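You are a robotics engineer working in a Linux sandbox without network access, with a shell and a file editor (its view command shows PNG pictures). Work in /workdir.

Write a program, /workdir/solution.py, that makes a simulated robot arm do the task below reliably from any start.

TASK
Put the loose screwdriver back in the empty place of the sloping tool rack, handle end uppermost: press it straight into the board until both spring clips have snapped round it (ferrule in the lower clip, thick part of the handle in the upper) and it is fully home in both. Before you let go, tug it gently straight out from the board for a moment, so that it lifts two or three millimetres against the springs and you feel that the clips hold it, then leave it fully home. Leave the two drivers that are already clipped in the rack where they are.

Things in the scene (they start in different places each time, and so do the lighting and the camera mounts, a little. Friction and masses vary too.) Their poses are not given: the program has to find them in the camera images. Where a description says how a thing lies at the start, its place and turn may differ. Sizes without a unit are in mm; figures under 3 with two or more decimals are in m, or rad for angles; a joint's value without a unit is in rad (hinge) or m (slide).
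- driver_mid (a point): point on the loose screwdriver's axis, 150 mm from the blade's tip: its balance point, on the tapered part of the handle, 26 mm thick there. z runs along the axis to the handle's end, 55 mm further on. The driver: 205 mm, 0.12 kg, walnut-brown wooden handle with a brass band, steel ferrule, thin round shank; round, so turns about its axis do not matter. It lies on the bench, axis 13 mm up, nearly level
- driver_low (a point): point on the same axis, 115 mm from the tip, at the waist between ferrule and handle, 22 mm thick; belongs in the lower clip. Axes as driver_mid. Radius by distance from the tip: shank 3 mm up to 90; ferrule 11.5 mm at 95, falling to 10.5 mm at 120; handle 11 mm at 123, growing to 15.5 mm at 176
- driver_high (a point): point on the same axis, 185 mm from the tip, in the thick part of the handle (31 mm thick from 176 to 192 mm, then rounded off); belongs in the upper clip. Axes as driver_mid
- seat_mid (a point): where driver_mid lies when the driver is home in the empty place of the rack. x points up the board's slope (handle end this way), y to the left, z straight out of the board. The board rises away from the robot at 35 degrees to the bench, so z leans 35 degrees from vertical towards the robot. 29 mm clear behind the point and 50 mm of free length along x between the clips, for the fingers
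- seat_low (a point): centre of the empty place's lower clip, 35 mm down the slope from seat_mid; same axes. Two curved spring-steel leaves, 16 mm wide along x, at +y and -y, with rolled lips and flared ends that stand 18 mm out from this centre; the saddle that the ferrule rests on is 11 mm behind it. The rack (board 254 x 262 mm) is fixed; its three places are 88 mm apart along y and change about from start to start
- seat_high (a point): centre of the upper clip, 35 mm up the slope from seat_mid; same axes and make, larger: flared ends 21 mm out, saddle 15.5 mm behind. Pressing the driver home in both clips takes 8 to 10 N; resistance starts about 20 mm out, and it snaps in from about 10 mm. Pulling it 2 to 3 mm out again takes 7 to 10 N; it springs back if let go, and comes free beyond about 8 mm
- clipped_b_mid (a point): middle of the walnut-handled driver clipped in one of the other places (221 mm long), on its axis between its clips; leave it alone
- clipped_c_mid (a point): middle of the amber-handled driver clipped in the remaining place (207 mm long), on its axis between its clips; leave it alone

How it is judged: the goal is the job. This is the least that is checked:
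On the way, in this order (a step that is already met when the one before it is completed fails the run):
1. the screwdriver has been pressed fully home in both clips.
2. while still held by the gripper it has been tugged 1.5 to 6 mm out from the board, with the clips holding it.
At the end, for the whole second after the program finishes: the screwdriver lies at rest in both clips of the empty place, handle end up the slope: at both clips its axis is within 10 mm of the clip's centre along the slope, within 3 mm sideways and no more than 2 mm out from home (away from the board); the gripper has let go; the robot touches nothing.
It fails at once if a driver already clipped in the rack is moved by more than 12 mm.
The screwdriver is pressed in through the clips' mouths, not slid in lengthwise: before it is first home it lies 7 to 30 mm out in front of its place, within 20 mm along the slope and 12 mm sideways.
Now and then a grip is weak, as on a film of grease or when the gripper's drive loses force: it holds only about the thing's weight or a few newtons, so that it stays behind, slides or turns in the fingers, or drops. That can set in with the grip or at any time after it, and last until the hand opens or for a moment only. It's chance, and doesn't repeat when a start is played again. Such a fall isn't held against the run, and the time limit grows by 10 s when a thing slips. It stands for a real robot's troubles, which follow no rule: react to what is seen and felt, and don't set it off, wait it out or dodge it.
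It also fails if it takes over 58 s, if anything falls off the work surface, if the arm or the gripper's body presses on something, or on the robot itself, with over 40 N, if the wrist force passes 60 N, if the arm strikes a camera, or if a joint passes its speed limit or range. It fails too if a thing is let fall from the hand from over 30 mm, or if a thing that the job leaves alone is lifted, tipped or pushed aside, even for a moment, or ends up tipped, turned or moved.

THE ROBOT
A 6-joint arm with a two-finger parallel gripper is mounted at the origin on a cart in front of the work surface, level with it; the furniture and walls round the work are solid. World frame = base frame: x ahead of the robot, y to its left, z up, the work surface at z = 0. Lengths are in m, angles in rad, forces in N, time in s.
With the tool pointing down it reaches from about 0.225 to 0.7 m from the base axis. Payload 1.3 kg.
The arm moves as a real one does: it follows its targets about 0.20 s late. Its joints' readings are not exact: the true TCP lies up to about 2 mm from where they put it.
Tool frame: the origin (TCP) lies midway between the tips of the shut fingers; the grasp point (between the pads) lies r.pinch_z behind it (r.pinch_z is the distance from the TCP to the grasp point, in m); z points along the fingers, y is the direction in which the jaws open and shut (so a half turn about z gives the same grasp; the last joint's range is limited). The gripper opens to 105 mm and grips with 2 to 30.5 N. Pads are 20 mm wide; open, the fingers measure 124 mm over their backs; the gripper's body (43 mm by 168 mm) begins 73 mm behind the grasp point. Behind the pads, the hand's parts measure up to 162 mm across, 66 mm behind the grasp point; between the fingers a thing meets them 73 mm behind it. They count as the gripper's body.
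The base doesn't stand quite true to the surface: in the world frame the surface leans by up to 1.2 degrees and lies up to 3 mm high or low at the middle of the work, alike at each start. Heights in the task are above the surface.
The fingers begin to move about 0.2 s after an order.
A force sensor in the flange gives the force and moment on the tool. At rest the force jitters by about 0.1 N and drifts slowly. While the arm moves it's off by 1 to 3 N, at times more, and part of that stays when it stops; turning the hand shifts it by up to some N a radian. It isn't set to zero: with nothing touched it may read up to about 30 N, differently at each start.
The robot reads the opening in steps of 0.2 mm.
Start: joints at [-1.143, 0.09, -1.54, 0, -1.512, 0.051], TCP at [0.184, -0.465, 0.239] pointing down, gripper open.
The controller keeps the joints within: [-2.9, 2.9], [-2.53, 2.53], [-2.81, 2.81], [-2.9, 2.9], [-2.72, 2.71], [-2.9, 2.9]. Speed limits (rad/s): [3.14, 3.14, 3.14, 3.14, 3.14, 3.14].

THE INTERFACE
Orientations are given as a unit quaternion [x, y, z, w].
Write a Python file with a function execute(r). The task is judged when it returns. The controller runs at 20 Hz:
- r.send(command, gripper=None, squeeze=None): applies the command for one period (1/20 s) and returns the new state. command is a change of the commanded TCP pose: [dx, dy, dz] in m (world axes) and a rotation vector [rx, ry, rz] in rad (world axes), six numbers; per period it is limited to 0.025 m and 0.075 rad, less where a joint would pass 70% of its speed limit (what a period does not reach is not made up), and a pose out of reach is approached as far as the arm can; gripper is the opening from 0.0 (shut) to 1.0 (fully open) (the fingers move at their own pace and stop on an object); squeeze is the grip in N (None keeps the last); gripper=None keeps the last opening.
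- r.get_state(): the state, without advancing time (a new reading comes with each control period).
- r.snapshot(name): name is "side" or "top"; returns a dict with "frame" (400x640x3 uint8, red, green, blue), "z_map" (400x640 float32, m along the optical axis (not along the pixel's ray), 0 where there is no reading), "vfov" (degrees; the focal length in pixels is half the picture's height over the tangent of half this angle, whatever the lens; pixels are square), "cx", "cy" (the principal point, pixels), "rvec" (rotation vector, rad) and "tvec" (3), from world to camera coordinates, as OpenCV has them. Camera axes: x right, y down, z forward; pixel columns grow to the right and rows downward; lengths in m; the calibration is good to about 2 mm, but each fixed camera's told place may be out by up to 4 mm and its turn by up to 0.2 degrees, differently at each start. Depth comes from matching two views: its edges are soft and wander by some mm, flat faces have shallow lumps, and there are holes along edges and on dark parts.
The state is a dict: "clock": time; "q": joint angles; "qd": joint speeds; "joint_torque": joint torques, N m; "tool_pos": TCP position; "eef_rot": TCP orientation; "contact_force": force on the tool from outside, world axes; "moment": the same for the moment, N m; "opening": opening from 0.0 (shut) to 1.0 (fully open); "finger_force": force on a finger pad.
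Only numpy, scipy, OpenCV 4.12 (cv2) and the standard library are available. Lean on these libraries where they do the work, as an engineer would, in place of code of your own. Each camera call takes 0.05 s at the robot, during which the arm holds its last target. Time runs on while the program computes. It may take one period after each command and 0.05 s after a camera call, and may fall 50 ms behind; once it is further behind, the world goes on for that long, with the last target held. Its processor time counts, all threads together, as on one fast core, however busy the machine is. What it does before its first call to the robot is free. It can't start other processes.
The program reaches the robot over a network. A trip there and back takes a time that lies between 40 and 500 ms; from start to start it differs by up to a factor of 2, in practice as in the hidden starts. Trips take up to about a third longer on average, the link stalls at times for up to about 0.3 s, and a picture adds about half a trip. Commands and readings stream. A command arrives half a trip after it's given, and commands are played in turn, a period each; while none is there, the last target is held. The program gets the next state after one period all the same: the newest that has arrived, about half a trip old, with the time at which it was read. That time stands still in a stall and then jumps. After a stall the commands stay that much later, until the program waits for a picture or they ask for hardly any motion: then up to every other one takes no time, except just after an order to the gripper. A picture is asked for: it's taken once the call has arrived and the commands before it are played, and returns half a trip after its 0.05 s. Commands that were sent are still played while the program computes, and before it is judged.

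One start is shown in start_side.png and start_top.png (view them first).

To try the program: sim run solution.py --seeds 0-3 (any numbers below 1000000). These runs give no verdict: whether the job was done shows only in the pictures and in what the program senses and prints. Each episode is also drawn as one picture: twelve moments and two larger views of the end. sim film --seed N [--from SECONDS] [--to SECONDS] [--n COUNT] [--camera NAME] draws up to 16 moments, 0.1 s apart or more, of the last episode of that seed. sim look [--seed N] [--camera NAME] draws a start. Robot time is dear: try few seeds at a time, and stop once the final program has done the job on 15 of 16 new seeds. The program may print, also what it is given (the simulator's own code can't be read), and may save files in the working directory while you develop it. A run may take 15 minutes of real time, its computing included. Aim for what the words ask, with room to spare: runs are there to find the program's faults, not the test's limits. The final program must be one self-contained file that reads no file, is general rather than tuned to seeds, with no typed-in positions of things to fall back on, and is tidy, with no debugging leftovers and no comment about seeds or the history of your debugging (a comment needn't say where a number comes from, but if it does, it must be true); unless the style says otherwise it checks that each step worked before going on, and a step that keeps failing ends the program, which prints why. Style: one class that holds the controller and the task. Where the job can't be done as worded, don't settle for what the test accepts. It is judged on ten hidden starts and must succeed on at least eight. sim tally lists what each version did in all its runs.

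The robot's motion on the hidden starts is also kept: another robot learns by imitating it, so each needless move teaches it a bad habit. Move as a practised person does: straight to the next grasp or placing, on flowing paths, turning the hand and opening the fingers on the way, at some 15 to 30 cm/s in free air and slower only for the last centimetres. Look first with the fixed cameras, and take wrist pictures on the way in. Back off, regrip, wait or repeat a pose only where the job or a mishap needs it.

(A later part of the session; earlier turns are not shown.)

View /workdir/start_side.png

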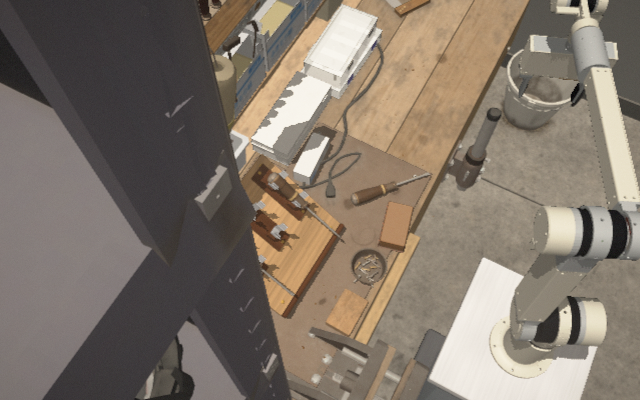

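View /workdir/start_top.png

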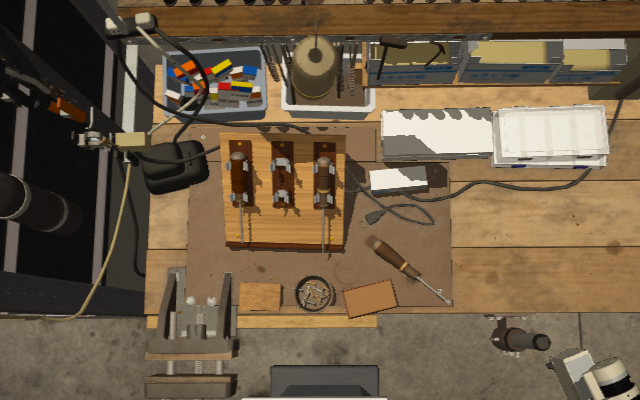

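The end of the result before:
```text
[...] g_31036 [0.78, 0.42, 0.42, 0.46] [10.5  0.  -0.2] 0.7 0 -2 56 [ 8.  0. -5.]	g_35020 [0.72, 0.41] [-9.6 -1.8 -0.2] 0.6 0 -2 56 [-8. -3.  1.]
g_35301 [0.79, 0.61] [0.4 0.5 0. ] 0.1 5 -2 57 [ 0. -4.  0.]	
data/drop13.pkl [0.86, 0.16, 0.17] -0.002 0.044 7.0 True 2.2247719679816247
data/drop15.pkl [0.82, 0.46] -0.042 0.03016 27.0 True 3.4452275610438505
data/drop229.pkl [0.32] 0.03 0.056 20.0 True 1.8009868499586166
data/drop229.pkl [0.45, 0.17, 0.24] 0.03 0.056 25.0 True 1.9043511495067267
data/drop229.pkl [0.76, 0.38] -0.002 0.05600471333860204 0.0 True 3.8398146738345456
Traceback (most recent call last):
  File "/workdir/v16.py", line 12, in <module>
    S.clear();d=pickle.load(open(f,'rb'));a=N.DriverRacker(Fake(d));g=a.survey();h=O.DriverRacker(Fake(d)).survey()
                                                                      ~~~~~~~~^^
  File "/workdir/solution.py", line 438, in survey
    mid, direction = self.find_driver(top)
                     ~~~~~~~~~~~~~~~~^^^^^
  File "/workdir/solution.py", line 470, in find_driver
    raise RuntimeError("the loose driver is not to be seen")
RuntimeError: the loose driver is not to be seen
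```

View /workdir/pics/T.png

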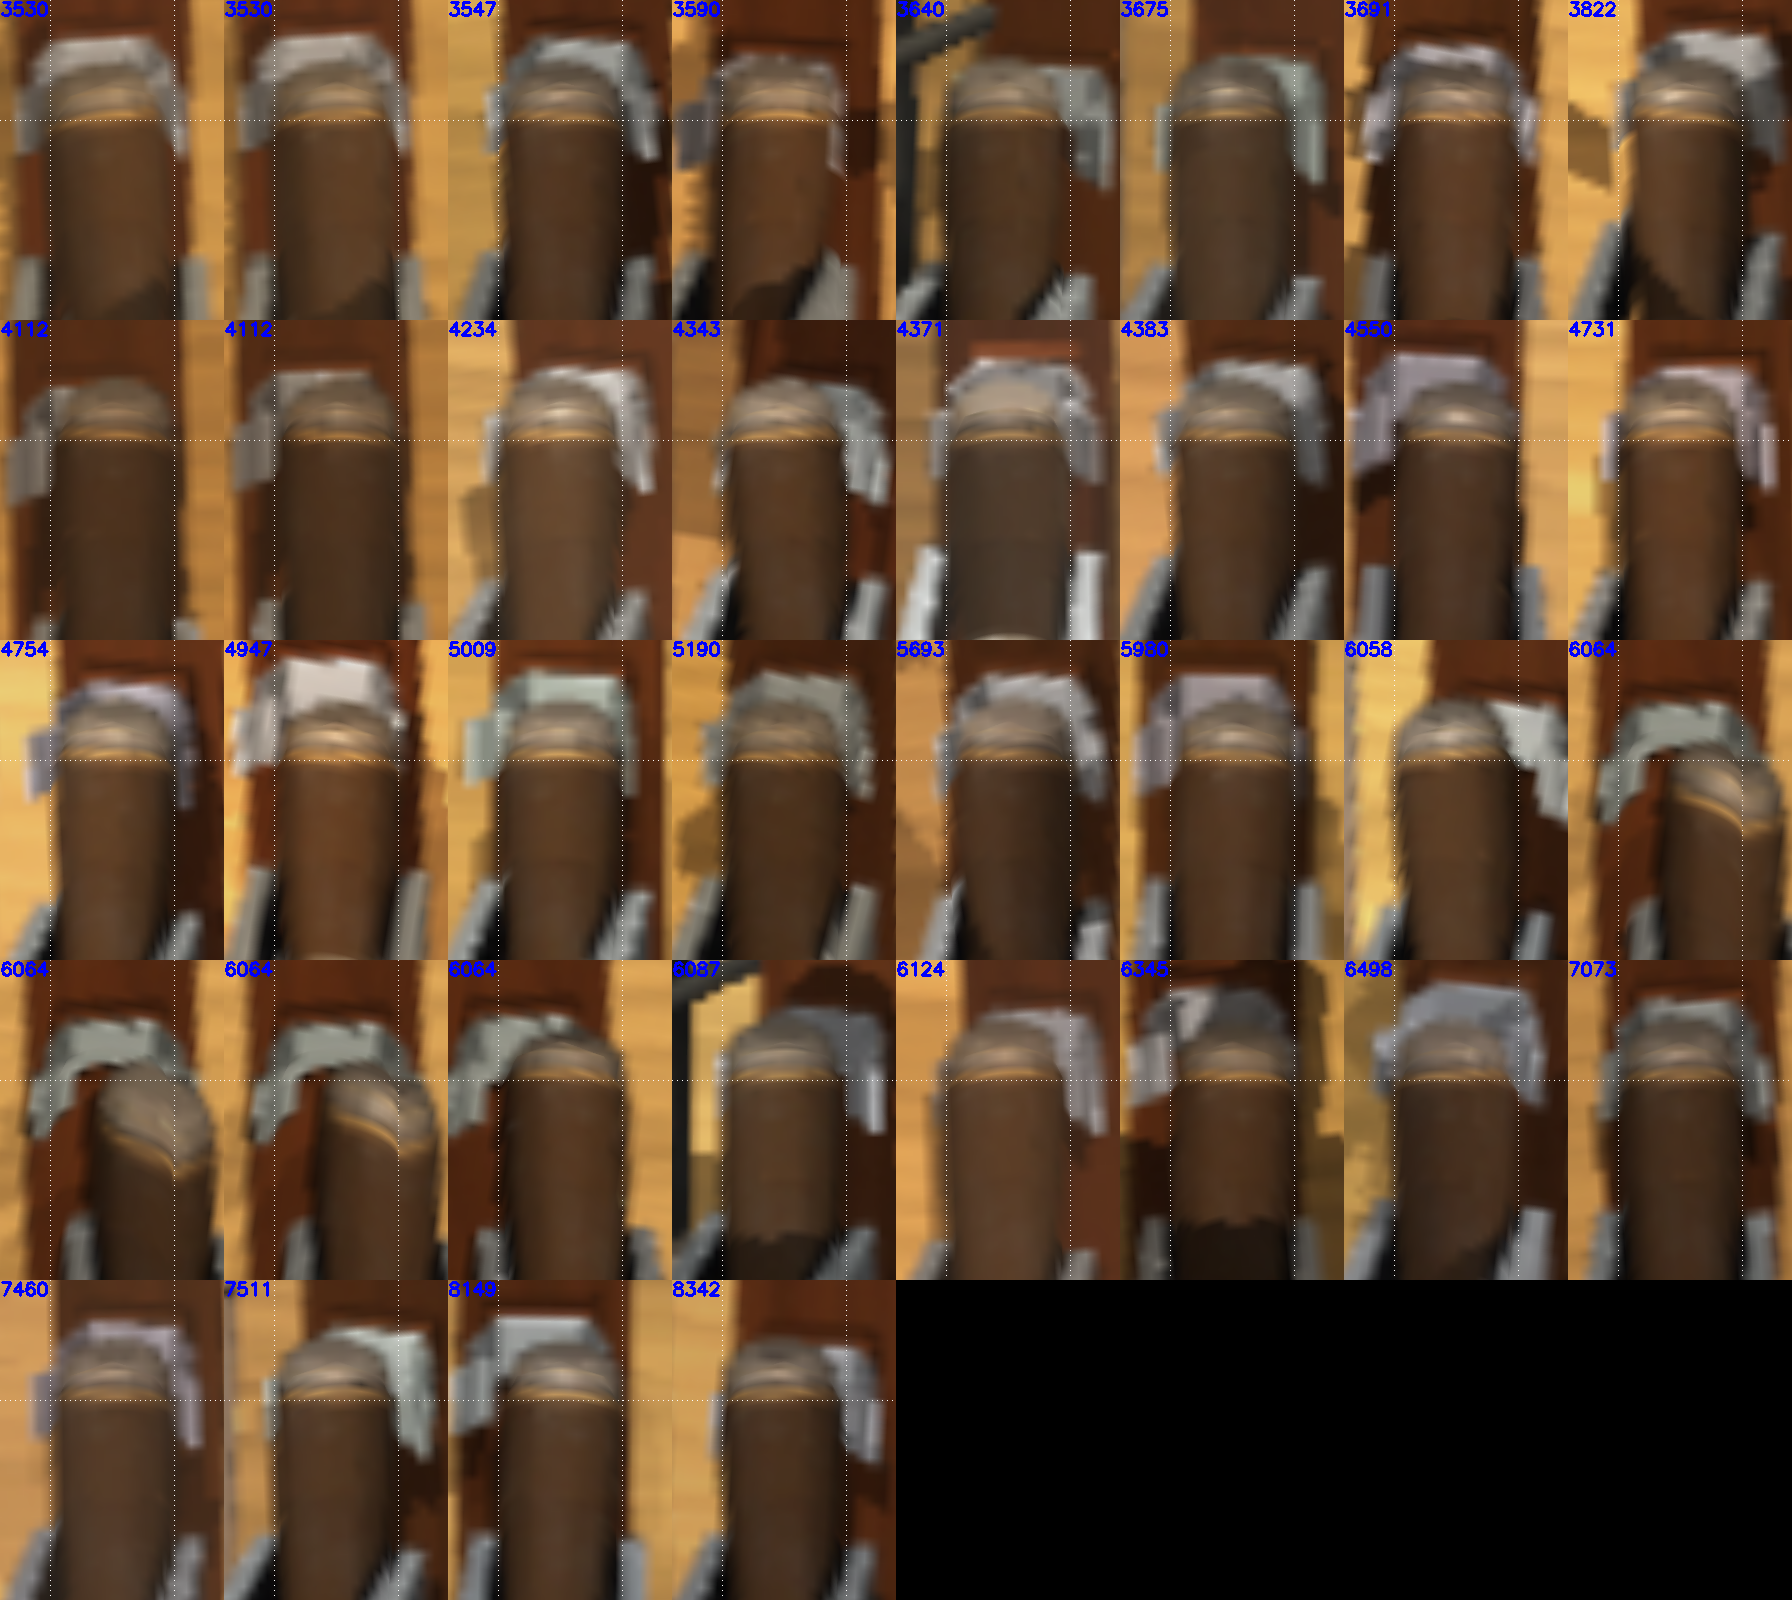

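```bash
cd /workdir && cat solution.py
```

```bash
cd /workdir && diff v500.py solution.py; cat v16.py v7.py dev.part ed.py; ls data | wc -l
```

```text
"""Put the loose screwdriver back into the empty spring clips of the sloping rack."""
from types import SimpleNamespace

import cv2
import numpy as np
from scipy import ndimage
from scipy.interpolate import BPoly
from scipy.spatial.transform import Rotation

cv2.setNumThreads(1)

UP = np.array([0.0, 0.0, 1.0])

# The driver, measured along its axis from the balance point towards the handle's end.
PROFILE_AT = np.array([-151, -150, -60, -55, -30, -27, 26, 42, 51, 55]) * 1e-3
PROFILE_RADIUS = np.array([0, 3, 3, 11.5, 10.5, 11, 15.5, 15.5, 11, 0]) * 1e-3
BAND_AT = -0.025
CAP_AT = 0.045  # where the dark wood gives way to the pale end cap
REST_PITCH = 0.05  # the tapered handle makes it lie slightly tip down
AXIS_HEIGHT = 0.013

# The rack, measured from the board's face behind the middle place.
SLOPE = np.radians(35)
PITCH = 0.088
SEAT_HEIGHT = 0.035
STRIP_LENGTH, STRIP_WIDTH, STRIP_HEIGHT = 0.150, 0.046, 0.006

# The robot.
PERIOD = 0.05
SPEED, TURN_RATE, ACCELERATION = 0.28, 1.3, 0.7
JAW_SPAN = 0.105
WRIST_RANGE, WRIST_OFFSET = 2.85, 0.025  # usable turn of the last joint; the tool's offset from the arm's plane
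ARM_GIVE = np.array([0.9, 0.0, 1.0])  # the way the arm yields, in the rack's axes, to a load square to the board
TOOL_DOWN = Rotation.from_euler("x", np.pi)
OUT_OF_VIEW = np.array([0.24, -0.22, 0.22])  # here the hand hides the work from neither camera

# The job.
SQUEEZE = 30.0
GRIP_DEPTH = 0.0115  # fingertips beyond the driver's axis
GRIP_AT = -0.002  # the taper bears on the pads' upper half; gripping a little low loads both clips alike
FINGER_ROOM = 0.007  # how far the pads may be aimed from midway between the clips
WIDE_GAP, NARROW_GAP = 0.056, 0.044
HOVER, MOUTH = 0.038, 0.023  # out from home: where the driver is looked at, and where it is about to touch
HOME_FORCE = 12.0
REPRESS_FORCE = 19.0  # a driver that is in one clip only has to be levered into the other
HOLD_FORCE = 6.0
TUG = 0.0033  # of the hand; about 0.6 mm of it is taken up by the give in the grip and the saddles
PRESS_DRIFT = 0.002  # how far the yielding arm carries the driver up the slope
TRIES = 5


def unit(v):
    return v / np.linalg.norm(v)


def axes(z, towards_x):
    """Rotation matrix with the given z axis and its x axis nearest to towards_x."""
    y = unit(np.cross(z, towards_x))
    return np.column_stack([np.cross(y, z), y, z])


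def ease(s, start=0.0, end=1.0):
    t = np.clip((s - start) / (end - start), 0, 1)
    return t * t * (3 - 2 * t)


def radius(s):
    return np.interp(s, PROFILE_AT, PROFILE_RADIUS)


def off_place(y):
    """Sideways distance from the centre line of the nearest place in the rack."""
    return abs((y + PITCH / 2) % PITCH - PITCH / 2)


def grid(origin, frame, xs, ys):
    """Points of a frame's xy plane, with rows along x and columns along y."""
    return origin + xs[:, None, None] * frame[:, 0] + ys[None, :, None] * frame[:, 1]


def fit_plane(points):
    """A point and the upward normal of the plane that most of the points lie in."""
    near = points
    for tolerance in (0.02, 0.01, 0.007, 0.006, 0.006, 0.006):
        centre = near.mean(axis=0)
        normal = np.linalg.eigh(np.cov(near.T))[1][:, 0]
        near = points[np.abs((points - centre) @ normal) < tolerance]
    return centre, normal * np.sign(normal[2])


def make_view(shot):
    """A snapshot with its camera model and a world point for each pixel."""
    depth = shot["z_map"]
    focal = depth.shape[0] / 2 / np.tan(np.radians(shot["vfov"]) / 2)
    rot = cv2.Rodrigues(np.asarray(shot["rvec"], float))[0]
    eye = -rot.T @ shot["tvec"]
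    row, col = np.indices(depth.shape)
    local = np.dstack([(col - shot["cx"]) / focal * depth, (row - shot["cy"]) / focal * depth, depth])
    return SimpleNamespace(rgb=shot["frame"].astype(np.float32), depth=depth, valid=depth > 0, rot=rot, eye=eye,
                           focal=focal, centre=np.array([shot["cx"], shot["cy"]]), cloud=local @ rot + eye)


def sample(view, image, points):
    """The image's values where a 2-D array of world points appears in the view."""
    local = (points - view.eye) @ view.rot.T
    pixels = local[..., :2] / local[..., 2:] * view.focal + view.centre
    return cv2.remap(image, pixels.astype(np.float32), None, cv2.INTER_LINEAR)


def best_match(image, template):
    """Correlation, row and column of the template's centre where it fits the image best."""
    scores = cv2.matchTemplate(np.float32(image), np.float32(template), cv2.TM_CCOEFF_NORMED)
    _, score, _, (col, row) = cv2.minMaxLoc(scores)
    return score, row + template.shape[0] // 2, col + template.shape[1] // 2


def find_rack(view):
    """Origin and axes of the rack: a sloping face in the depth, then its three dark strips in the colours."""
    smooth = cv2.GaussianBlur(np.float32(view.cloud * view.valid[..., None]), (0, 0), 2.5)
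    smooth /= cv2.GaussianBlur(np.float32(view.valid), (0, 0), 2.5)[..., None] + 1e-6
    normals = np.cross(np.gradient(smooth, axis=0), np.gradient(smooth, axis=1))
    normals /= np.linalg.norm(normals, axis=2, keepdims=True) + 1e-12
    sloping = normals @ [-np.sin(SLOPE), 0, np.cos(SLOPE)] > np.cos(np.radians(22))
    sloping &= (smooth[..., 2] > 0.02) & (smooth[..., 2] < 0.2) & (np.hypot(smooth[..., 0], smooth[..., 1]) < 0.8)
    labels, count = ndimage.label(cv2.morphologyEx(np.uint8(sloping), cv2.MORPH_OPEN, np.ones((7, 7))))
    if count == 0:
        return None
    origin, normal = fit_plane(view.cloud[view.valid & (labels == 1 + np.bincount(labels.ravel())[1:].argmax())])

    span = np.arange(-220, 221) * 1e-3
    frame = axes(normal, UP)
    for turns in (np.arange(-10, 11, 2.0), np.arange(-2, 2.1, 0.25)):
        green = sample(view, view.rgb[..., 1], grid(origin + normal * STRIP_HEIGHT / 2, frame, span, span))
        wood = np.percentile(green[np.ix_(abs(span) < 0.08, abs(span) < 0.08)], 80)
        light = np.clip(green / wood, 0.35, 0.7)
        x, y = np.mgrid[-85:86, -122:123] * 1e-3
        strips = np.float32((abs(x) > STRIP_LENGTH / 2) | (off_place(y) > STRIP_WIDTH / 2 + 1e-6))
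        score, row, col, turn = max(
            (*best_match(light, cv2.warpAffine(strips, cv2.getRotationMatrix2D((122, 85), turn, 1),
                                               strips.shape[::-1], borderValue=1)), turn) for turn in turns)
        origin = origin + frame @ [span[row], span[col], 0]
        frame = frame @ Rotation.from_euler("z", turn, degrees=True).as_matrix()

        x, y, z = ((view.cloud[view.valid] - origin) @ frame).T
        bare = (x > -0.15) & (x < 0.08) & (abs(y) < 0.12) & (abs(z) < 0.02)
        bare &= off_place(y) > np.where(x > -0.09, 0.03, 0.012)
        if bare.sum() < 500:
            return None
        centre, normal = fit_plane(view.cloud[view.valid][bare])
        origin = view.eye + (origin - view.eye) * ((centre - view.eye) @ normal) / ((origin - view.eye) @ normal)
        frame = axes(normal, np.cross(frame[:, 1], normal))
        span = np.arange(-135, 136) * 1e-3
    return (origin, frame) if score > 0.5 else None


def place_heights(view, origin, frame):
    """How far whatever lies between the clips stands out from the board, for the three places."""
    x, y, z = ((view.cloud[view.valid] - origin) @ frame).T
    between = (abs(x) < 0.015) & (z > -0.02)
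    patches = [z[between & (abs(y - place * PITCH) < 0.008)] for place in (-1, 0, 1)]
    return np.array([np.median(patch) if len(patch) else np.inf for patch in patches])


def find_bench(view, near):
    """Origin and axes of the work surface round a point."""
    points = view.cloud[::2, ::2][view.valid[::2, ::2]]
    centre, normal = fit_plane(points[(abs(points[:, 2]) < 0.025) & (np.hypot(*(points - near).T[:2]) < 0.36)])
    return normal * (centre @ normal), axes(normal, [1, 0, 0])


def find_handles(view, origin, frame, where=True):
    """Rough balance points and directions of what looks in the depth like a driver lying on the bench."""
    height = np.float32((view.cloud - origin) @ frame[:, 2] * (view.valid & where))
    cells = grid(origin + frame[:, 2] * 0.018, frame, np.arange(0.15, 0.8, 0.004), np.arange(-0.6, 0.5, 0.004))
    height = np.maximum(sample(view, cv2.medianBlur(height, 3), cells), -0.025)
    ground = cv2.morphologyEx(cv2.blur(height, (3, 3)), cv2.MORPH_OPEN, np.ones((13, 13)))
    height = np.clip(height - np.minimum(ground + 0.002, 0), 0, 0.04)  # the bench is lower beside the mat
    x, y = np.mgrid[-20:21, -20:21] * 0.004
    headings, misfits = np.radians(np.arange(0, 360, 7.5)), []
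    for heading in headings:
        along, across = x * np.cos(heading) + y * np.sin(heading), y * np.cos(heading) - x * np.sin(heading)
        bulge = np.sqrt(np.maximum(radius(along) ** 2 - across ** 2, 0))
        shape = cv2.GaussianBlur(np.float32((bulge > 0) * (AXIS_HEIGHT + bulge)), (0, 0), 0.8)
        mask = np.float32((abs(across) < 0.026) & (abs(along) < 0.068))
        squares = cv2.filter2D(height ** 2, -1, mask) - 2 * cv2.filter2D(height, -1, shape * mask)
        misfits.append((squares + np.sum(shape ** 2 * mask)) / mask.sum())
    misfit, heading = np.min(misfits, axis=0), headings[np.argmin(misfits, axis=0)]
    spots = zip(*np.nonzero((misfit == ndimage.minimum_filter(misfit, 21)) & (misfit < 0.009 ** 2)))
    return [(cells[spot] + frame[:, 2] * (AXIS_HEIGHT - 0.018),
             unit(frame @ [np.cos(heading[spot]), np.sin(heading[spot]), REST_PITCH]))
            for spot in sorted(spots, key=lambda spot: misfit[spot])[:3]]


def unroll(view, mid, direction, along, across):
    """Colours of a driver's near side at a supposed pose, and the direction of the picture's columns."""
    side = unit(np.cross(view.eye - mid, direction))
    bulge = np.sqrt(np.maximum(radius(along)[:, None] ** 2 - across ** 2, 0))
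    points = grid(mid, np.column_stack([direction, side]), along, across) + bulge[..., None] * np.cross(direction, side)
    return sample(view, view.rgb, points), side


def refine_driver(view, mid, direction, normal):
    """Match score, balance point and direction from the brass band and the shank, moved within a plane."""
    along, across = np.arange(-300, 21) * 5e-4, np.arange(-80, 81) * 5e-4
    x, y = np.mgrid[-14:15, -32:33] * 5e-4
    ring = cv2.GaussianBlur(np.float32((abs(x) < 0.0027) & (abs(y) < 0.0112)), (0, 0), 2)
    ring -= ring.mean(axis=0)  # with logarithms, contrast along the axis is the same in light and shadow
    round_band, shank = abs(along - BAND_AT) < 0.026, along < -0.07
    for _ in range(2):
        rgb, side = unroll(view, mid, direction, along, across)
        left = np.cross(normal, direction)
        left /= left @ side
        score, row, col = best_match(np.log(np.maximum(rgb[round_band] @ [0.5, 1, -1], 15)), ring)
        band_along, band_across = along[round_band][row], across[col]
        ridge = -ndimage.gaussian_filter1d(np.log(rgb[shank][..., 2] + 15), 4, axis=1, order=2)
        slants = np.arange(-0.18, 0.18, 0.002)
        cols = col + slants[:, None] * (along[shank] - band_along) / 5e-4
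        rows = np.broadcast_to(np.arange(shank.sum()), cols.shape)
        slant = slants[ndimage.map_coordinates(ridge, [rows, cols], order=1).sum(axis=1).argmax()]
        band = mid + direction * band_along + left * band_across
        direction = unit(direction + left * slant)
        mid = band - direction * BAND_AT
    return score, mid, direction


def settle_driver(view, mid, direction):
    """Correct a driver's supposed height and pitch where the depth along its crest clearly says otherwise."""
    frame = axes(direction, UP)
    above, across, along = ((view.cloud[view.valid] - mid) @ frame).T
    excess = above - radius(along)
    crest = (abs(across) < 0.013) & (abs(excess) < 0.045)
    parts = [excess[crest & (abs(along - centre) < 0.018)] for centre in (-0.03, 0.025)]
    if min(map(len, parts)) < 20:
        return mid, direction
    ferrule, handle = (np.percentile(part, 80) for part in parts)
    if abs(ferrule + handle) / 2 < 0.0045:
        return mid, direction
    mid = mid + (view.eye - mid) * (ferrule + handle) / 2 / ((view.eye - mid) @ frame[:, 0])
    if abs(handle - ferrule) > 0.0055:
        direction = unit(direction + frame[:, 0] * (handle - ferrule) / 0.055)
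    return mid, direction


def find_blobs(view, where):
    """Rough poses, either way round, of the handle-sized things in a mask, however they lie."""
    labels, _ = ndimage.label(cv2.morphologyEx(np.uint8(where), cv2.MORPH_OPEN, np.ones((5, 5))))
    sizes = np.bincount(labels.ravel())
    poses = []
    for label in np.flatnonzero((sizes > 200) & (sizes < 1500)):
        points = view.cloud[(labels == label) & view.valid & (ndimage.distance_transform_edt(labels == label) > 2)]
        centre = points.mean(axis=0)
        if 0 < centre[2] < 0.22:
            direction = np.linalg.eigh(np.cov(points.T))[1][:, 2]
            centre -= unit(view.eye - centre) * 0.011
            poses += [(centre, unit(way * direction - REST_PITCH * axes(direction, UP)[:, 0])) for way in (1, -1)]
    return poses


def find_cap(view, mid, frame):
    """Where the handle's end says the balance point is, for a driver lying up the slope near mid."""
    x, y, z = ((view.cloud[view.valid] - mid) @ frame).T
    handle = (x > 0.02) & (x < 0.042) & (abs(y) < 0.027) & (z > -0.005) & (z < 0.05)
    if handle.sum() < 90:
        return None
    crest = handle & (abs(y - np.median(y[handle])) < 0.007)
    if crest.sum() < 20:
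        return None
    mid = mid + frame[:, 2] * (np.median(z[crest]) - 0.0145)

    along, across = np.arange(0, 151) * 5e-4, np.arange(-66, 67) * 5e-4
    x, y = np.meshgrid(CAP_AT + np.arange(-46, 19) * 5e-4, np.arange(-30, 31) * 5e-4, indexing="ij")
    wood, rim, cap = (100, 65, 42), (160, 115, 70), (140, 120, 102)
    template = np.float32([wood, rim, cap])[np.digitize(x, [CAP_AT, CAP_AT + 0.003])]
    template = cv2.GaussianBlur(template * np.float32(1 - 0.35 * (y / 0.015) ** 2)[..., None], (0, 0), 2)
    tones = np.float32([[0, 1, 0], [2, 0, -2]])  # brightness and warmth
    mask = np.float32(abs(y) < np.where(x < CAP_AT - 0.001, 0.008, 0.015))  # the clip's lips may cover the sides
    for _ in range(2):
        rgb, side = unroll(view, mid, frame[:, 0], along, across)
        scores = cv2.matchTemplate(rgb @ tones.T, template @ tones.T, cv2.TM_CCOEFF_NORMED, mask=mask)
        _, score, _, (col, row) = cv2.minMaxLoc(scores)
        mid = mid + frame @ [along[row + 46] - CAP_AT, across[col + 30] / (side @ frame[:, 1]), 0]
    return mid if score > 0.5 else None


def split_turn(position, rotation):
    """A tool orientation as a heading, counted the way the last joint can turn, and a tilt from vertical."""
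    tilt = Rotation.align_vectors([rotation.apply(UP)], [-UP])[0]
    x_axis = (tilt.inv() * rotation).apply([1, 0, 0])
    turn = np.arctan2(x_axis[1], x_axis[0]) - arm_bearing(position)
    return arm_bearing(position) + (turn + np.pi) % (2 * np.pi) - np.pi, tilt.as_rotvec()


def join_turn(heading, tilt):
< truncated lines 294-484 >
...at best clears what is round the driver.

        Low things count only for a fallen driver, which may have rolled up against them.
        """
        offset = (mid + self.camera_shift - self.seat) @ self.rack_axes
        if np.all(abs(offset) < [0.007, 0.006, 0.025]) and direction @ self.rack_axes[:, 0] > 0.9:
            return SimpleNamespace(position=self.seat_grasp + self.out * offset[2], rotation=self.seat_rotation,
                                   place=GRIP_AT, gap=NARROW_GAP, cramped=False, on_clips=True)

        bench_origin, bench_axes = self.bench
        height = cv2.medianBlur(np.float32((view.cloud - bench_origin) @ bench_axes[:, 2]), 3)
        raised = height > (0.011 if fallen else 0.025)
        near = view.cloud[view.valid & raised & (np.linalg.norm(view.cloud - mid, axis=2) < 0.18)] - mid
        near = near[np.linalg.norm(np.cross(near, direction), axis=1) > radius(near @ direction) + 0.007]
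        upright = Rotation.from_matrix(axes(axes(direction, -UP)[:, 0], direction))
        options = []
        for lean in np.radians([0, -8, 8, -16, 16, -24, 24]):
            rotation = upright * Rotation.from_euler("x", lean)
            local = rotation.inv().apply(near)
            for place in self.places:
                x, y, z = (local[abs(local[:, 0] - place) < 0.028] - [place, 0, 0]).T
                bother = 60 * abs(lean) + 5 * (place != GRIP_AT) + 12 * (abs(place - GRIP_AT) > FINGER_ROOM)
                for squeezed, gap in enumerate((WIDE_GAP, NARROW_GAP, 2 * radius(place + 0.01) + 0.009)):
                    dip = (gap / 2 + 0.004) * np.sin(abs(lean))  # of the lower finger, towards the bench
                    depth = min(GRIP_DEPTH, (AXIS_HEIGHT + 0.001 - dip) / np.cos(lean))
                    if depth < 0.005:
                        continue
                    body_hits = np.sum((abs(y) < 0.092) & (z < depth - 0.07))
                    finger_hits = np.sum((abs(x) < 0.014) & (abs(y) < gap / 2 + 0.012) & (z < depth))
                    cost = 2 * body_hits + finger_hits + bother + 4 * squeezed
                    position = mid + self.camera_shift + rotation.apply([place, 0, depth])
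                    options.append(SimpleNamespace(cost=cost, position=position, rotation=rotation, place=place,
                                                   gap=gap, cramped=fallen or cost >= 4, on_clips=False))
        grasp = min(options, key=lambda option: option.cost)
        # Where the last joint cannot turn far enough, the closing jaws turn the driver the rest of the way.
        heading, tilt = split_turn(grasp.position, grasp.rotation)
        bearing, reach = arm_bearing(grasp.position), WRIST_RANGE - 0.6 * np.linalg.norm(tilt)
        grasp.rotation = join_turn(np.clip(heading, bearing - reach, bearing + reach), tilt)
        grasp.gap += 0.025 * max(abs(heading - bearing) - reach, 0)
        return grasp

    def plan_set_down(self):
        """Tool pose that lays the held driver down: where it lay, or if that was cramped at the nearest open spot."""
        first, (origin, frame) = self.bench_grasp, self.bench
        if not first.cramped:
            return first.position + first.rotation.apply([self.grasp.place - first.place, 0, -0.001]), first.rotation
        rotation = Rotation.from_matrix(axes(-frame[:, 2], first.rotation.apply([1, 0, 0])))
        view, span = self.first_view, np.arange(-60, 61) * 0.005
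        foot = first.position - frame[:, 2] * ((first.position - origin) @ frame[:, 2])
        cells = grid(foot, rotation.as_matrix(), span, span)
        uneven = abs(sample(view, cv2.medianBlur(np.float32((view.cloud - origin) @ frame[:, 2]), 5), cells))
        x, y = np.mgrid[-32:33, -32:33] * 0.005
        under_driver = (abs(y) < 0.015) & (x < 0.065) | (abs(y) < 0.045) & (abs(x) < 0.025)
        under_hand = (abs(y) < 0.1) & (abs(x) < 0.04)
        excess = np.maximum(cv2.dilate(uneven, np.uint8(under_driver)) - 0.01,
                            cv2.dilate(uneven, np.uint8(under_hand)) - 0.05)
        cost = 100 * np.maximum(excess, 0) + np.linalg.norm(cells - foot, axis=2)
        spot = cells.reshape(-1, 3)[cost.argmin()]
        return spot + rotation.apply([self.grasp.place, 0, -0.008]), rotation

    def rack_clearance(self, curve):
        """Least distance of the carried driver and the hand from the rack, with allowance near the curve's ends."""
        points, headings, tilts = curve
        outline = [[x, 0, 0] for x in np.linspace(-0.155, 0.06, 8)] + [[0, y, -0.075] for y in (-0.085, 0.085)]
        world = points[:, None] + np.einsum("nij,kj->nki", join_turn(headings, tilts).as_matrix(), outline)
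        x, y, z = ((world - self.rack_origin) @ self.rack_axes).T
        board = np.max([x - 0.095, -0.175 - x, abs(y) - 0.133, z - 0.01], axis=0)
        handles = np.max([x - 0.065, -0.06 - x, abs(y) - 0.112, z - 0.056], axis=0)
        shanks = np.max([x, -0.175 - x, abs(y) - 0.092, z - 0.039], axis=0)
        from_ends = np.minimum(*(np.linalg.norm(points - end, axis=1) for end in points[[0, -1]]))
        distances = np.min([board, handles, shanks], axis=(0, 1)) + 0.4 * np.maximum(0.06 - from_ends, 0)
        before_seat = np.linalg.norm(np.cross(points - self.seat_grasp, self.out), axis=1) < 0.015
        return distances[~before_seat].min(initial=1.0)

    def plan_transfer(self, position, rotation):
        """The lowest arc that leaves and arrives along the fingers and keeps the driver off the rack."""
        leave, arrive = -self.rotation.apply(UP), -rotation.apply(UP)
        stride = 0.02 + 2 * np.linalg.norm((position - self.position)[:2])
        # A driver that may be lying against something is lifted clear of it before it is swung.
        lift = 0.045 if self.grasp.cramped and self.position[2] < 0.06 else 0.0
        curves = []
        for top in (0.18, 0.21, 0.25, 0.3):
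            first = self.position + leave * min(max(top - self.position[2], 0.05), stride + lift)
            last = position + arrive * min(max(top - position[2], 0.07), stride)
            drawn = first + self.rotation.apply([0.05, 0, 0])  # draws the tip away from whatever it lies close to
            for bends, turn_from in (([first, last], 0.04), ([first, first, last], 0.04), ([first, last, last], 0.04),
                                     ([drawn, drawn, last], 0.04), ([drawn, drawn, drawn, last], 0.15)):
                controls = [*bends, position + arrive * 0.04, position]
                curves.append(self.curve(controls, rotation, turn_from, leave * lift))
        clearances = np.array([self.rack_clearance(curve) for curve in curves])
        return curves[np.argmax(clearances >= min(0.022, clearances.max() - 0.004))]

    # The task

    def pick(self, grasp):
        """Go to the driver and grip it; in a cramped spot, feel the way down for the last centimetres."""
        self.grasp = grasp
        back = -grasp.rotation.apply(UP)
        end = grasp.position + back * 0.032 * grasp.cramped
        controls = [end + back * max(0.2 - end[2], 0.14), end + back * 0.13, end + back * 0.06, end]
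        self.follow(self.curve(controls, grasp.rotation), gap=grasp.gap)
        if grasp.cramped:
            free = np.array(self.state["contact_force"])
            while (self.position - grasp.position) @ back > 0:
                self.step(self.position - back * 0.022 * PERIOD * self.fresh)
                if (self.state["contact_force"] - free) @ back > 5:
                    self.nudge(back * ((self.state["tool_pos"] - self.position) @ back), 0.1)
                    break
            if (self.position - grasp.position) @ back > 0.007:
                self.places = [place for place in self.places if place != grasp.place]
                raise RuntimeError("the fingers met something beside the driver")
        self.force_zero = np.array(self.state["contact_force"])
        self.close_hand()
        if abs(grasp.place - GRIP_AT) > FINGER_ROOM:
            raise RuntimeError("the driver had to be gripped off centre to get it out")

    def present(self):
        """Carry the driver to the clips' mouths and line it up. Returns the tool position expected at home."""
        if not self.follow(self.plan_transfer(self.seat_grasp + self.out * HOVER, self.seat_rotation), check=self.firm):
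            raise RuntimeError("the grip gave way on the way to the rack")
        self.wait(0.15)
        along, sideways, out = self.see_handle(HOVER, tolerance=(0.016, 0.018, 0.013))
        self.step()
        self.force_zero = np.array(self.state["contact_force"])
        fingers = GRIP_AT + along / 3  # most of the offset is the driver's in the hand, the rest the hand's own
        along = np.clip(along + PRESS_DRIFT, fingers - FINGER_ROOM, fingers + FINGER_ROOM)
        sideways *= 0.6  # here shading makes this picture only a little better than the survey
        start = self.position
        for s in np.linspace(0, 1, 9)[1:]:
            self.step(start - self.rack_axes @ [along * ease(s), sideways * ease(s), (out - MOUTH) * s])
        return self.position - self.out * MOUTH

    def press(self, home, force):
        """Press in until the saddles push back, near the level `home`. Returns the level found, or None."""
        start, strongest = self.position, 0.0
        for _ in range(round(7 / PERIOD)):
            _, sideways, push = self.force()
            remaining, ordered = self.level() - home, self.position @ self.out - home
            stopped = abs(self.rise_rate()) < 0.002 and remaining < 0.006
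            if stopped and push > force:
                return self.level()
            if push > 32:
                self.nudge(self.out * (remaining - ordered), 0.2)
                break
            # Passing home without having felt the clips means that the driver is sliding in the fingers.
            strongest = max(strongest, push)
            if remaining < (-0.013 if strongest > 6.5 or force > HOME_FORCE else -0.005) or not self.firm():
                break
            speed = np.clip(4 * (ordered - 0.001), np.interp(push - force, [-7, 6], [0.005, 0.001]), 0.022)
            centring = np.clip(3e-4 * (sideways - np.clip(sideways, -1, 1)), -0.0025, 0.0025)
            yielding = stopped and push > -2 and (start - self.position) @ self.rack_axes[:, 0] < 0.0025
            self.feel_along([0, centring, 0] - speed * (ARM_GIVE if yielding else UP))
        return None

    def tug(self, home, aim=TUG):
        """Lift the driver a little against the springs and put it back. True if the clips were felt to hold."""
        def towards_rest(offset):
            return self.rack_axes @ ((rest - self.position) @ self.rack_axes * [1, 0, 1] + offset)

        rest, begun = np.array(self.state["tool_pos"]), len(self.readings)
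        self.nudge(towards_rest([-0.001, 0, aim]), 0.3)
        # The arm yields, so the command has to lead. It turns back early, because the readings come late.
        leads = []
        for _ in range(round(3 / PERIOD)):
            leads.append(self.position @ self.out - home)
            to_come = np.clip(0.2 * self.rise_rate() + 0.5 * np.ptp(leads[-9:]), 0, 0.0014)
            pull = -self.force()[2]
            if self.level() - home + to_come > aim or pull > 15:
                break
            needs_more = pull > -3 and self.rise_rate() < 0.0028 and leads[-1] < 0.01
            self.feel_along((ARM_GIVE + UP) / 2 * np.interp(pull, [4, 7], [0.005, 0.003]) * needs_more)
        self.nudge(towards_rest([-0.003, 0, -0.002]), 0.15)
        self.wait(0.45, lambda: self.force()[2] > 2)
        back = self.press(home, force=2.0)

        levels = np.array([state["tool_pos"] @ self.out for state in self.readings[begun:]])
        pulls = np.array([(self.force_zero - state["contact_force"]) @ self.out for state in self.readings[begun:]])
        last_of_lift = (levels > levels.max() - 0.001) & (np.arange(len(levels)) <= levels.argmax())
        print(f"Tug: the hand lifted {(levels.max() - home) * 1e3:.1f} mm against up to {pulls.max():.1f} N.")
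        # Had the fingers slid over the handle instead of lifting it, they would now stop short of home.
        held = (back is not None and abs(back - home) < 0.0015
                and pulls.max() > HOLD_FORCE and np.median(pulls[last_of_lift]) > 0.6 * HOLD_FORCE)
        if held and levels.max() - back < 0.002:
            return aim == TUG and self.tug(home, TUG + 0.0006)
        return held

    def clip_in(self, position):
        """Press and tug. If the fingers slide on a driver that is already in the clips, take a new grip there."""
        for regrips in range(3):
            home = self.press(position @ self.out, REPRESS_FORCE if regrips or self.grasp.on_clips else HOME_FORCE)
            if home is not None and self.tug(home):
                return
            along = self.rack_axes[:, 0] * self.see_handle(0.0)[0]
            print("The driver is in the clips but was not felt to hold: taking a new grip.")
            self.open_hand()
            position = self.seat_grasp + self.rack_axes @ ((position - self.seat_grasp) @ self.rack_axes * [0, 1, 0])
            self.nudge(position + along / 2 - self.position, 0.3)
            self.close_hand()
            self.nudge(-along, 0.3)
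        raise RuntimeError("the clips were not felt to hold the driver")

    def let_go(self):
        """Open, draw straight back and check that the driver has stayed in its place."""
        self.open_hand()
        self.follow(self.curve([self.position + self.out * 0.07], self.rotation))
        along = self.see_handle(0.0, tolerance=(0.009, 0.007, 0.007))[0]
        print(f"Let go: the driver is seen in its place, {along * 1e3:+.1f} mm along the slope.")

    def recover(self):
        """Lay the driver on the bench if it is still in hand, then stand back and look for it afresh."""
        self.wait(0.25, lambda: not self.holding())
        if self.holding() and self.follow(self.plan_transfer(*self.plan_set_down()), check=self.holding):
            self.wait(0.1)
            self.open_hand()
        back = -self.rotation.apply(UP)
        rise = self.position + back * max(0.22 - self.position[2], 0.04)
        self.follow(self.curve([rise, rise, OUT_OF_VIEW], TOOL_DOWN, turn_from=0.15))
        view = self.look("top")
        return self.plan_grasp(view, *self.find_driver(view), fallen=True)

    def run(self):
        for _ in range(TRIES):
            try:
                self.pick(self.survey() if self.bench_grasp is None else self.recover())
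                self.clip_in(self.seat_grasp if self.grasp.on_clips else self.present())
                self.let_go()
            except RuntimeError as trouble:
                reason = trouble
                print(f"Setback: {reason}.")
            else:
                print("The driver is home in both clips, and they held when it was tugged.")
                return
        print(f"Giving up after {TRIES} tries: {reason}.")


def execute(r):
    DriverRacker(r).run()
```

```text
206a207
>     ring -= ring.mean(axis=0)  # with logarithms, contrast along the axis is the same in light and shadow
212c213
<         score, row, col = best_match(rgb[round_band] @ [0.5, 1, -1], ring)
---
>         score, row, col = best_match(np.log(np.maximum(rgb[round_band] @ [0.5, 1, -1], 15)), ring)
214c215
<         ridge = -ndimage.gaussian_filter1d(rgb[shank][..., 2], 4, axis=1, order=2)
---
>         ridge = -ndimage.gaussian_filter1d(np.log(rgb[shank][..., 2] + 15), 4, axis=1, order=2)
229,230c230,231
<     excess = above - radius(along) + 0.0016  # the soft depth rounds the crest off
<     crest = (abs(across) < 0.007) & (abs(excess) < 0.03)
---
>     excess = above - radius(along)
>     crest = (abs(across) < 0.013) & (abs(excess) < 0.045)
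234,236c235,238
<     ferrule, handle = map(np.median, parts)
<     if abs(ferrule + handle) / 2 > 0.0045:
<         mid = mid + (view.eye - mid) * (ferrule + handle) / 2 / ((view.eye - mid) @ frame[:, 0])
---
>     ferrule, handle = (np.percentile(part, 80) for part in parts)
>     if abs(ferrule + handle) / 2 < 0.0045:
>         return mid, direction
>     mid = mid + (view.eye - mid) * (ferrule + handle) / 2 / ((view.eye - mid) @ frame[:, 0])
268,269c270,271
<     along, across = np.arange(24, 157) * 5e-4, np.arange(-60, 61) * 5e-4
<     x, y = np.meshgrid(CAP_AT + np.arange(-22, 23) * 5e-4, np.arange(-30, 31) * 5e-4, indexing="ij")
---
>     along, across = np.arange(0, 151) * 5e-4, np.arange(-66, 67) * 5e-4
>     x, y = np.meshgrid(CAP_AT + np.arange(-46, 19) * 5e-4, np.arange(-30, 31) * 5e-4, indexing="ij")
279c281
<         mid = mid + frame @ [along[row + 22] - CAP_AT, across[col + 30] / (side @ frame[:, 1]), 0]
---
>         mid = mid + frame @ [along[row + 46] - CAP_AT, across[col + 30] / (side @ frame[:, 1]), 0]
492c494,495
<         raised = (view.cloud - bench_origin) @ bench_axes[:, 2] > (0.011 if fallen else 0.036)
---
>         height = cv2.medianBlur(np.float32((view.cloud - bench_origin) @ bench_axes[:, 2]), 3)
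>         raised = height > (0.011 if fallen else 0.025)
494c497
<         near = near[np.linalg.norm(np.cross(near, direction), axis=1) > radius(near @ direction) + 0.006]
---
>         near = near[np.linalg.norm(np.cross(near, direction), axis=1) > radius(near @ direction) + 0.007]
580c583
<         controls = [end + back * max(0.2 - end[2], 0.14), end + back * 0.1, end]
---
>         controls = [end + back * max(0.2 - end[2], 0.14), end + back * 0.13, end + back * 0.06, end]
import pickle,glob
import numpy as np
class Fake:
    def __init__(s,d): s.d=d
    def get_state(s): return s.d['log'][0][3]
    def snapshot(s,c): return s.d['pics'][c=='side'][2]
import solution as N,v500 as O
np.set_printoptions(suppress=True,precision=1);S=[];r=N.refine_driver
def rr(*a): o=r(*a);S.append(round(o[0],2));return o
N.refine_driver=rr
for f in sorted(glob.glob('data/g_*')+glob.glob('data/r_????.pkl')):
    S.clear();d=pickle.load(open(f,'rb'));a=N.DriverRacker(Fake(d));g=a.survey();h=O.DriverRacker(Fake(d)).survey()
    print(f[5:-4],S,(g.position-h.position)*1e3,'%.1f'%np.degrees((g.rotation*h.rotation.inv()).magnitude()),'%.0f %.0f %.0f'%(g.cost,g.place*1e3,g.gap*1e3),(a.camera_shift*1e3).round())
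import pickle,sys,glob
src=open('solution.py').read().replace("    return mid if score > 0.5 else None","    print('score %.2f'%score,handle.sum(),end=' ');return mid")
exec(src)
np.set_printoptions(suppress=True,precision=1)
o=[]
for f in sys.argv[2:]:
    d=pickle.load(open(f,'rb'));F=d['F'];seat=d['seat']-d['sh']
    for t,c,p in d['pics']:
        if t==sys.argv[1]:
            v=make_view(p);e=seat+F[:,2]*HOVER*(t=='present');m=find_cap(v,e,F);print(f,t,None if m is None else (m-seat)@F*1e3)
            if m is None: continue
            im=np.uint8(unroll(v,m,F[:,0],np.arange(75,-5,-.25)*1e-3,np.arange(28,-28,-.25)*1e-3)[0])[...,::-1].copy();im[120,::5]=255;im[::5,[50,174]]=255
            cv2.putText(im,f[7:11],(0,15),0,.6,(255,0,0),2);o.append(im)
o+=[o[0]*0]*(-len(o)%8)
cv2.imwrite('pics/T.png',np.vstack([np.hstack(o[i:i+8]) for i in range(0,len(o),8)]))

import pickle
np.set_printoptions(suppress=True,precision=1,linewidth=200,floatmode='fixed')
class Dev(DriverRacker):
    def __init__(s,r):
        super().__init__(r);s.log=[];s.tag='';s.pics=[]
    def step(s,*a,**k):
        super().step(*a,**k);s.log.append((s.tag,s.position,s.rotation.as_quat(),dict(s.state),s.force_zero))
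    def look(s,c):
        p=s.robot.snapshot(c);s.pics.append((s.tag,c,p));return make_view(p)
    def see_handle(s,*a,**k):
        o=super().see_handle(*a,**k);print('  seen',s.tag,o*1e3);return o
def wrap(n):
    def f(s,*a,**k):
        if k: return getattr(DriverRacker,n)(s,*a,**k)
        s.tag=n;i=len(s.log);o=getattr(DriverRacker,n)(s,*a);L=s.log[i:];m='%s t=%.1f'%(n,s.state['clock'])
        if L and n in('press','tug'):
            F=np.array([(l[3]['contact_force']-l[4])@s.rack_axes for l in L]);Z=np.array([(l[3]['tool_pos']-s.seat)@s.rack_axes for l in L])*1e3+[0,0,GRIP_DEPTH*1e3]
            if n=='press': print(m,o is not None,'end',Z[-1],'F',F[-1],'snap %.1f maxFy %.1f'%(F[Z[:,2]>Z[-1,2]+4,2].max(initial=0),abs(F[:,1]).max()),'gap %.1f'%(s.gap()*1e3))
            else:
                h=(a[0]-s.seat@s.out+GRIP_DEPTH)*1e3;print(m,o,'lift %.2f pull %.1f push %.1f back %.2f'%(Z[:,2].max()-h,-F[:,2].min(),F[:,2].max(),Z[-1,2]-h),F[-1])
        elif n=='pick': print(m,'gap %.1f q6 %.2f tilt %.0f'%(s.gap()*1e3,s.state['q'][5],np.degrees(np.arccos(-s.rotation.apply(UP)[2]))),'F',s.state['contact_force']-s.force_zero,'at',s.position*1e3,'grasp %.0f %.0f'%(s.grasp.place*1e3,s.grasp.gap*1e3),s.grasp.cramped,s.grasp.on_clips)
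        return o
    setattr(Dev,n,f)
for n in('pick','present','press','tug','let_go','recover'): wrap(n)
def execute(r):
    d=Dev(r)
    try: d.run()
    finally:
        n='data/r_%.0f.pkl'%(abs(d.pics[0][2]['tvec'][0])*1e5);print(n)
        pickle.dump(dict(log=d.log,pics=d.pics,seat=d.seat,F=d.rack_axes,sh=d.camera_shift),open(n,'wb'))
class Ed:
    def __enter__(s): s.s=open('solution.py').read();return s.rep
    def rep(s,a,b):
        assert s.s.count(a)==1,a
        s.s=s.s.replace(a,b)
    def __exit__(s,e,*a):
        if not e: open('solution.py','w').write(s.s)
78
```

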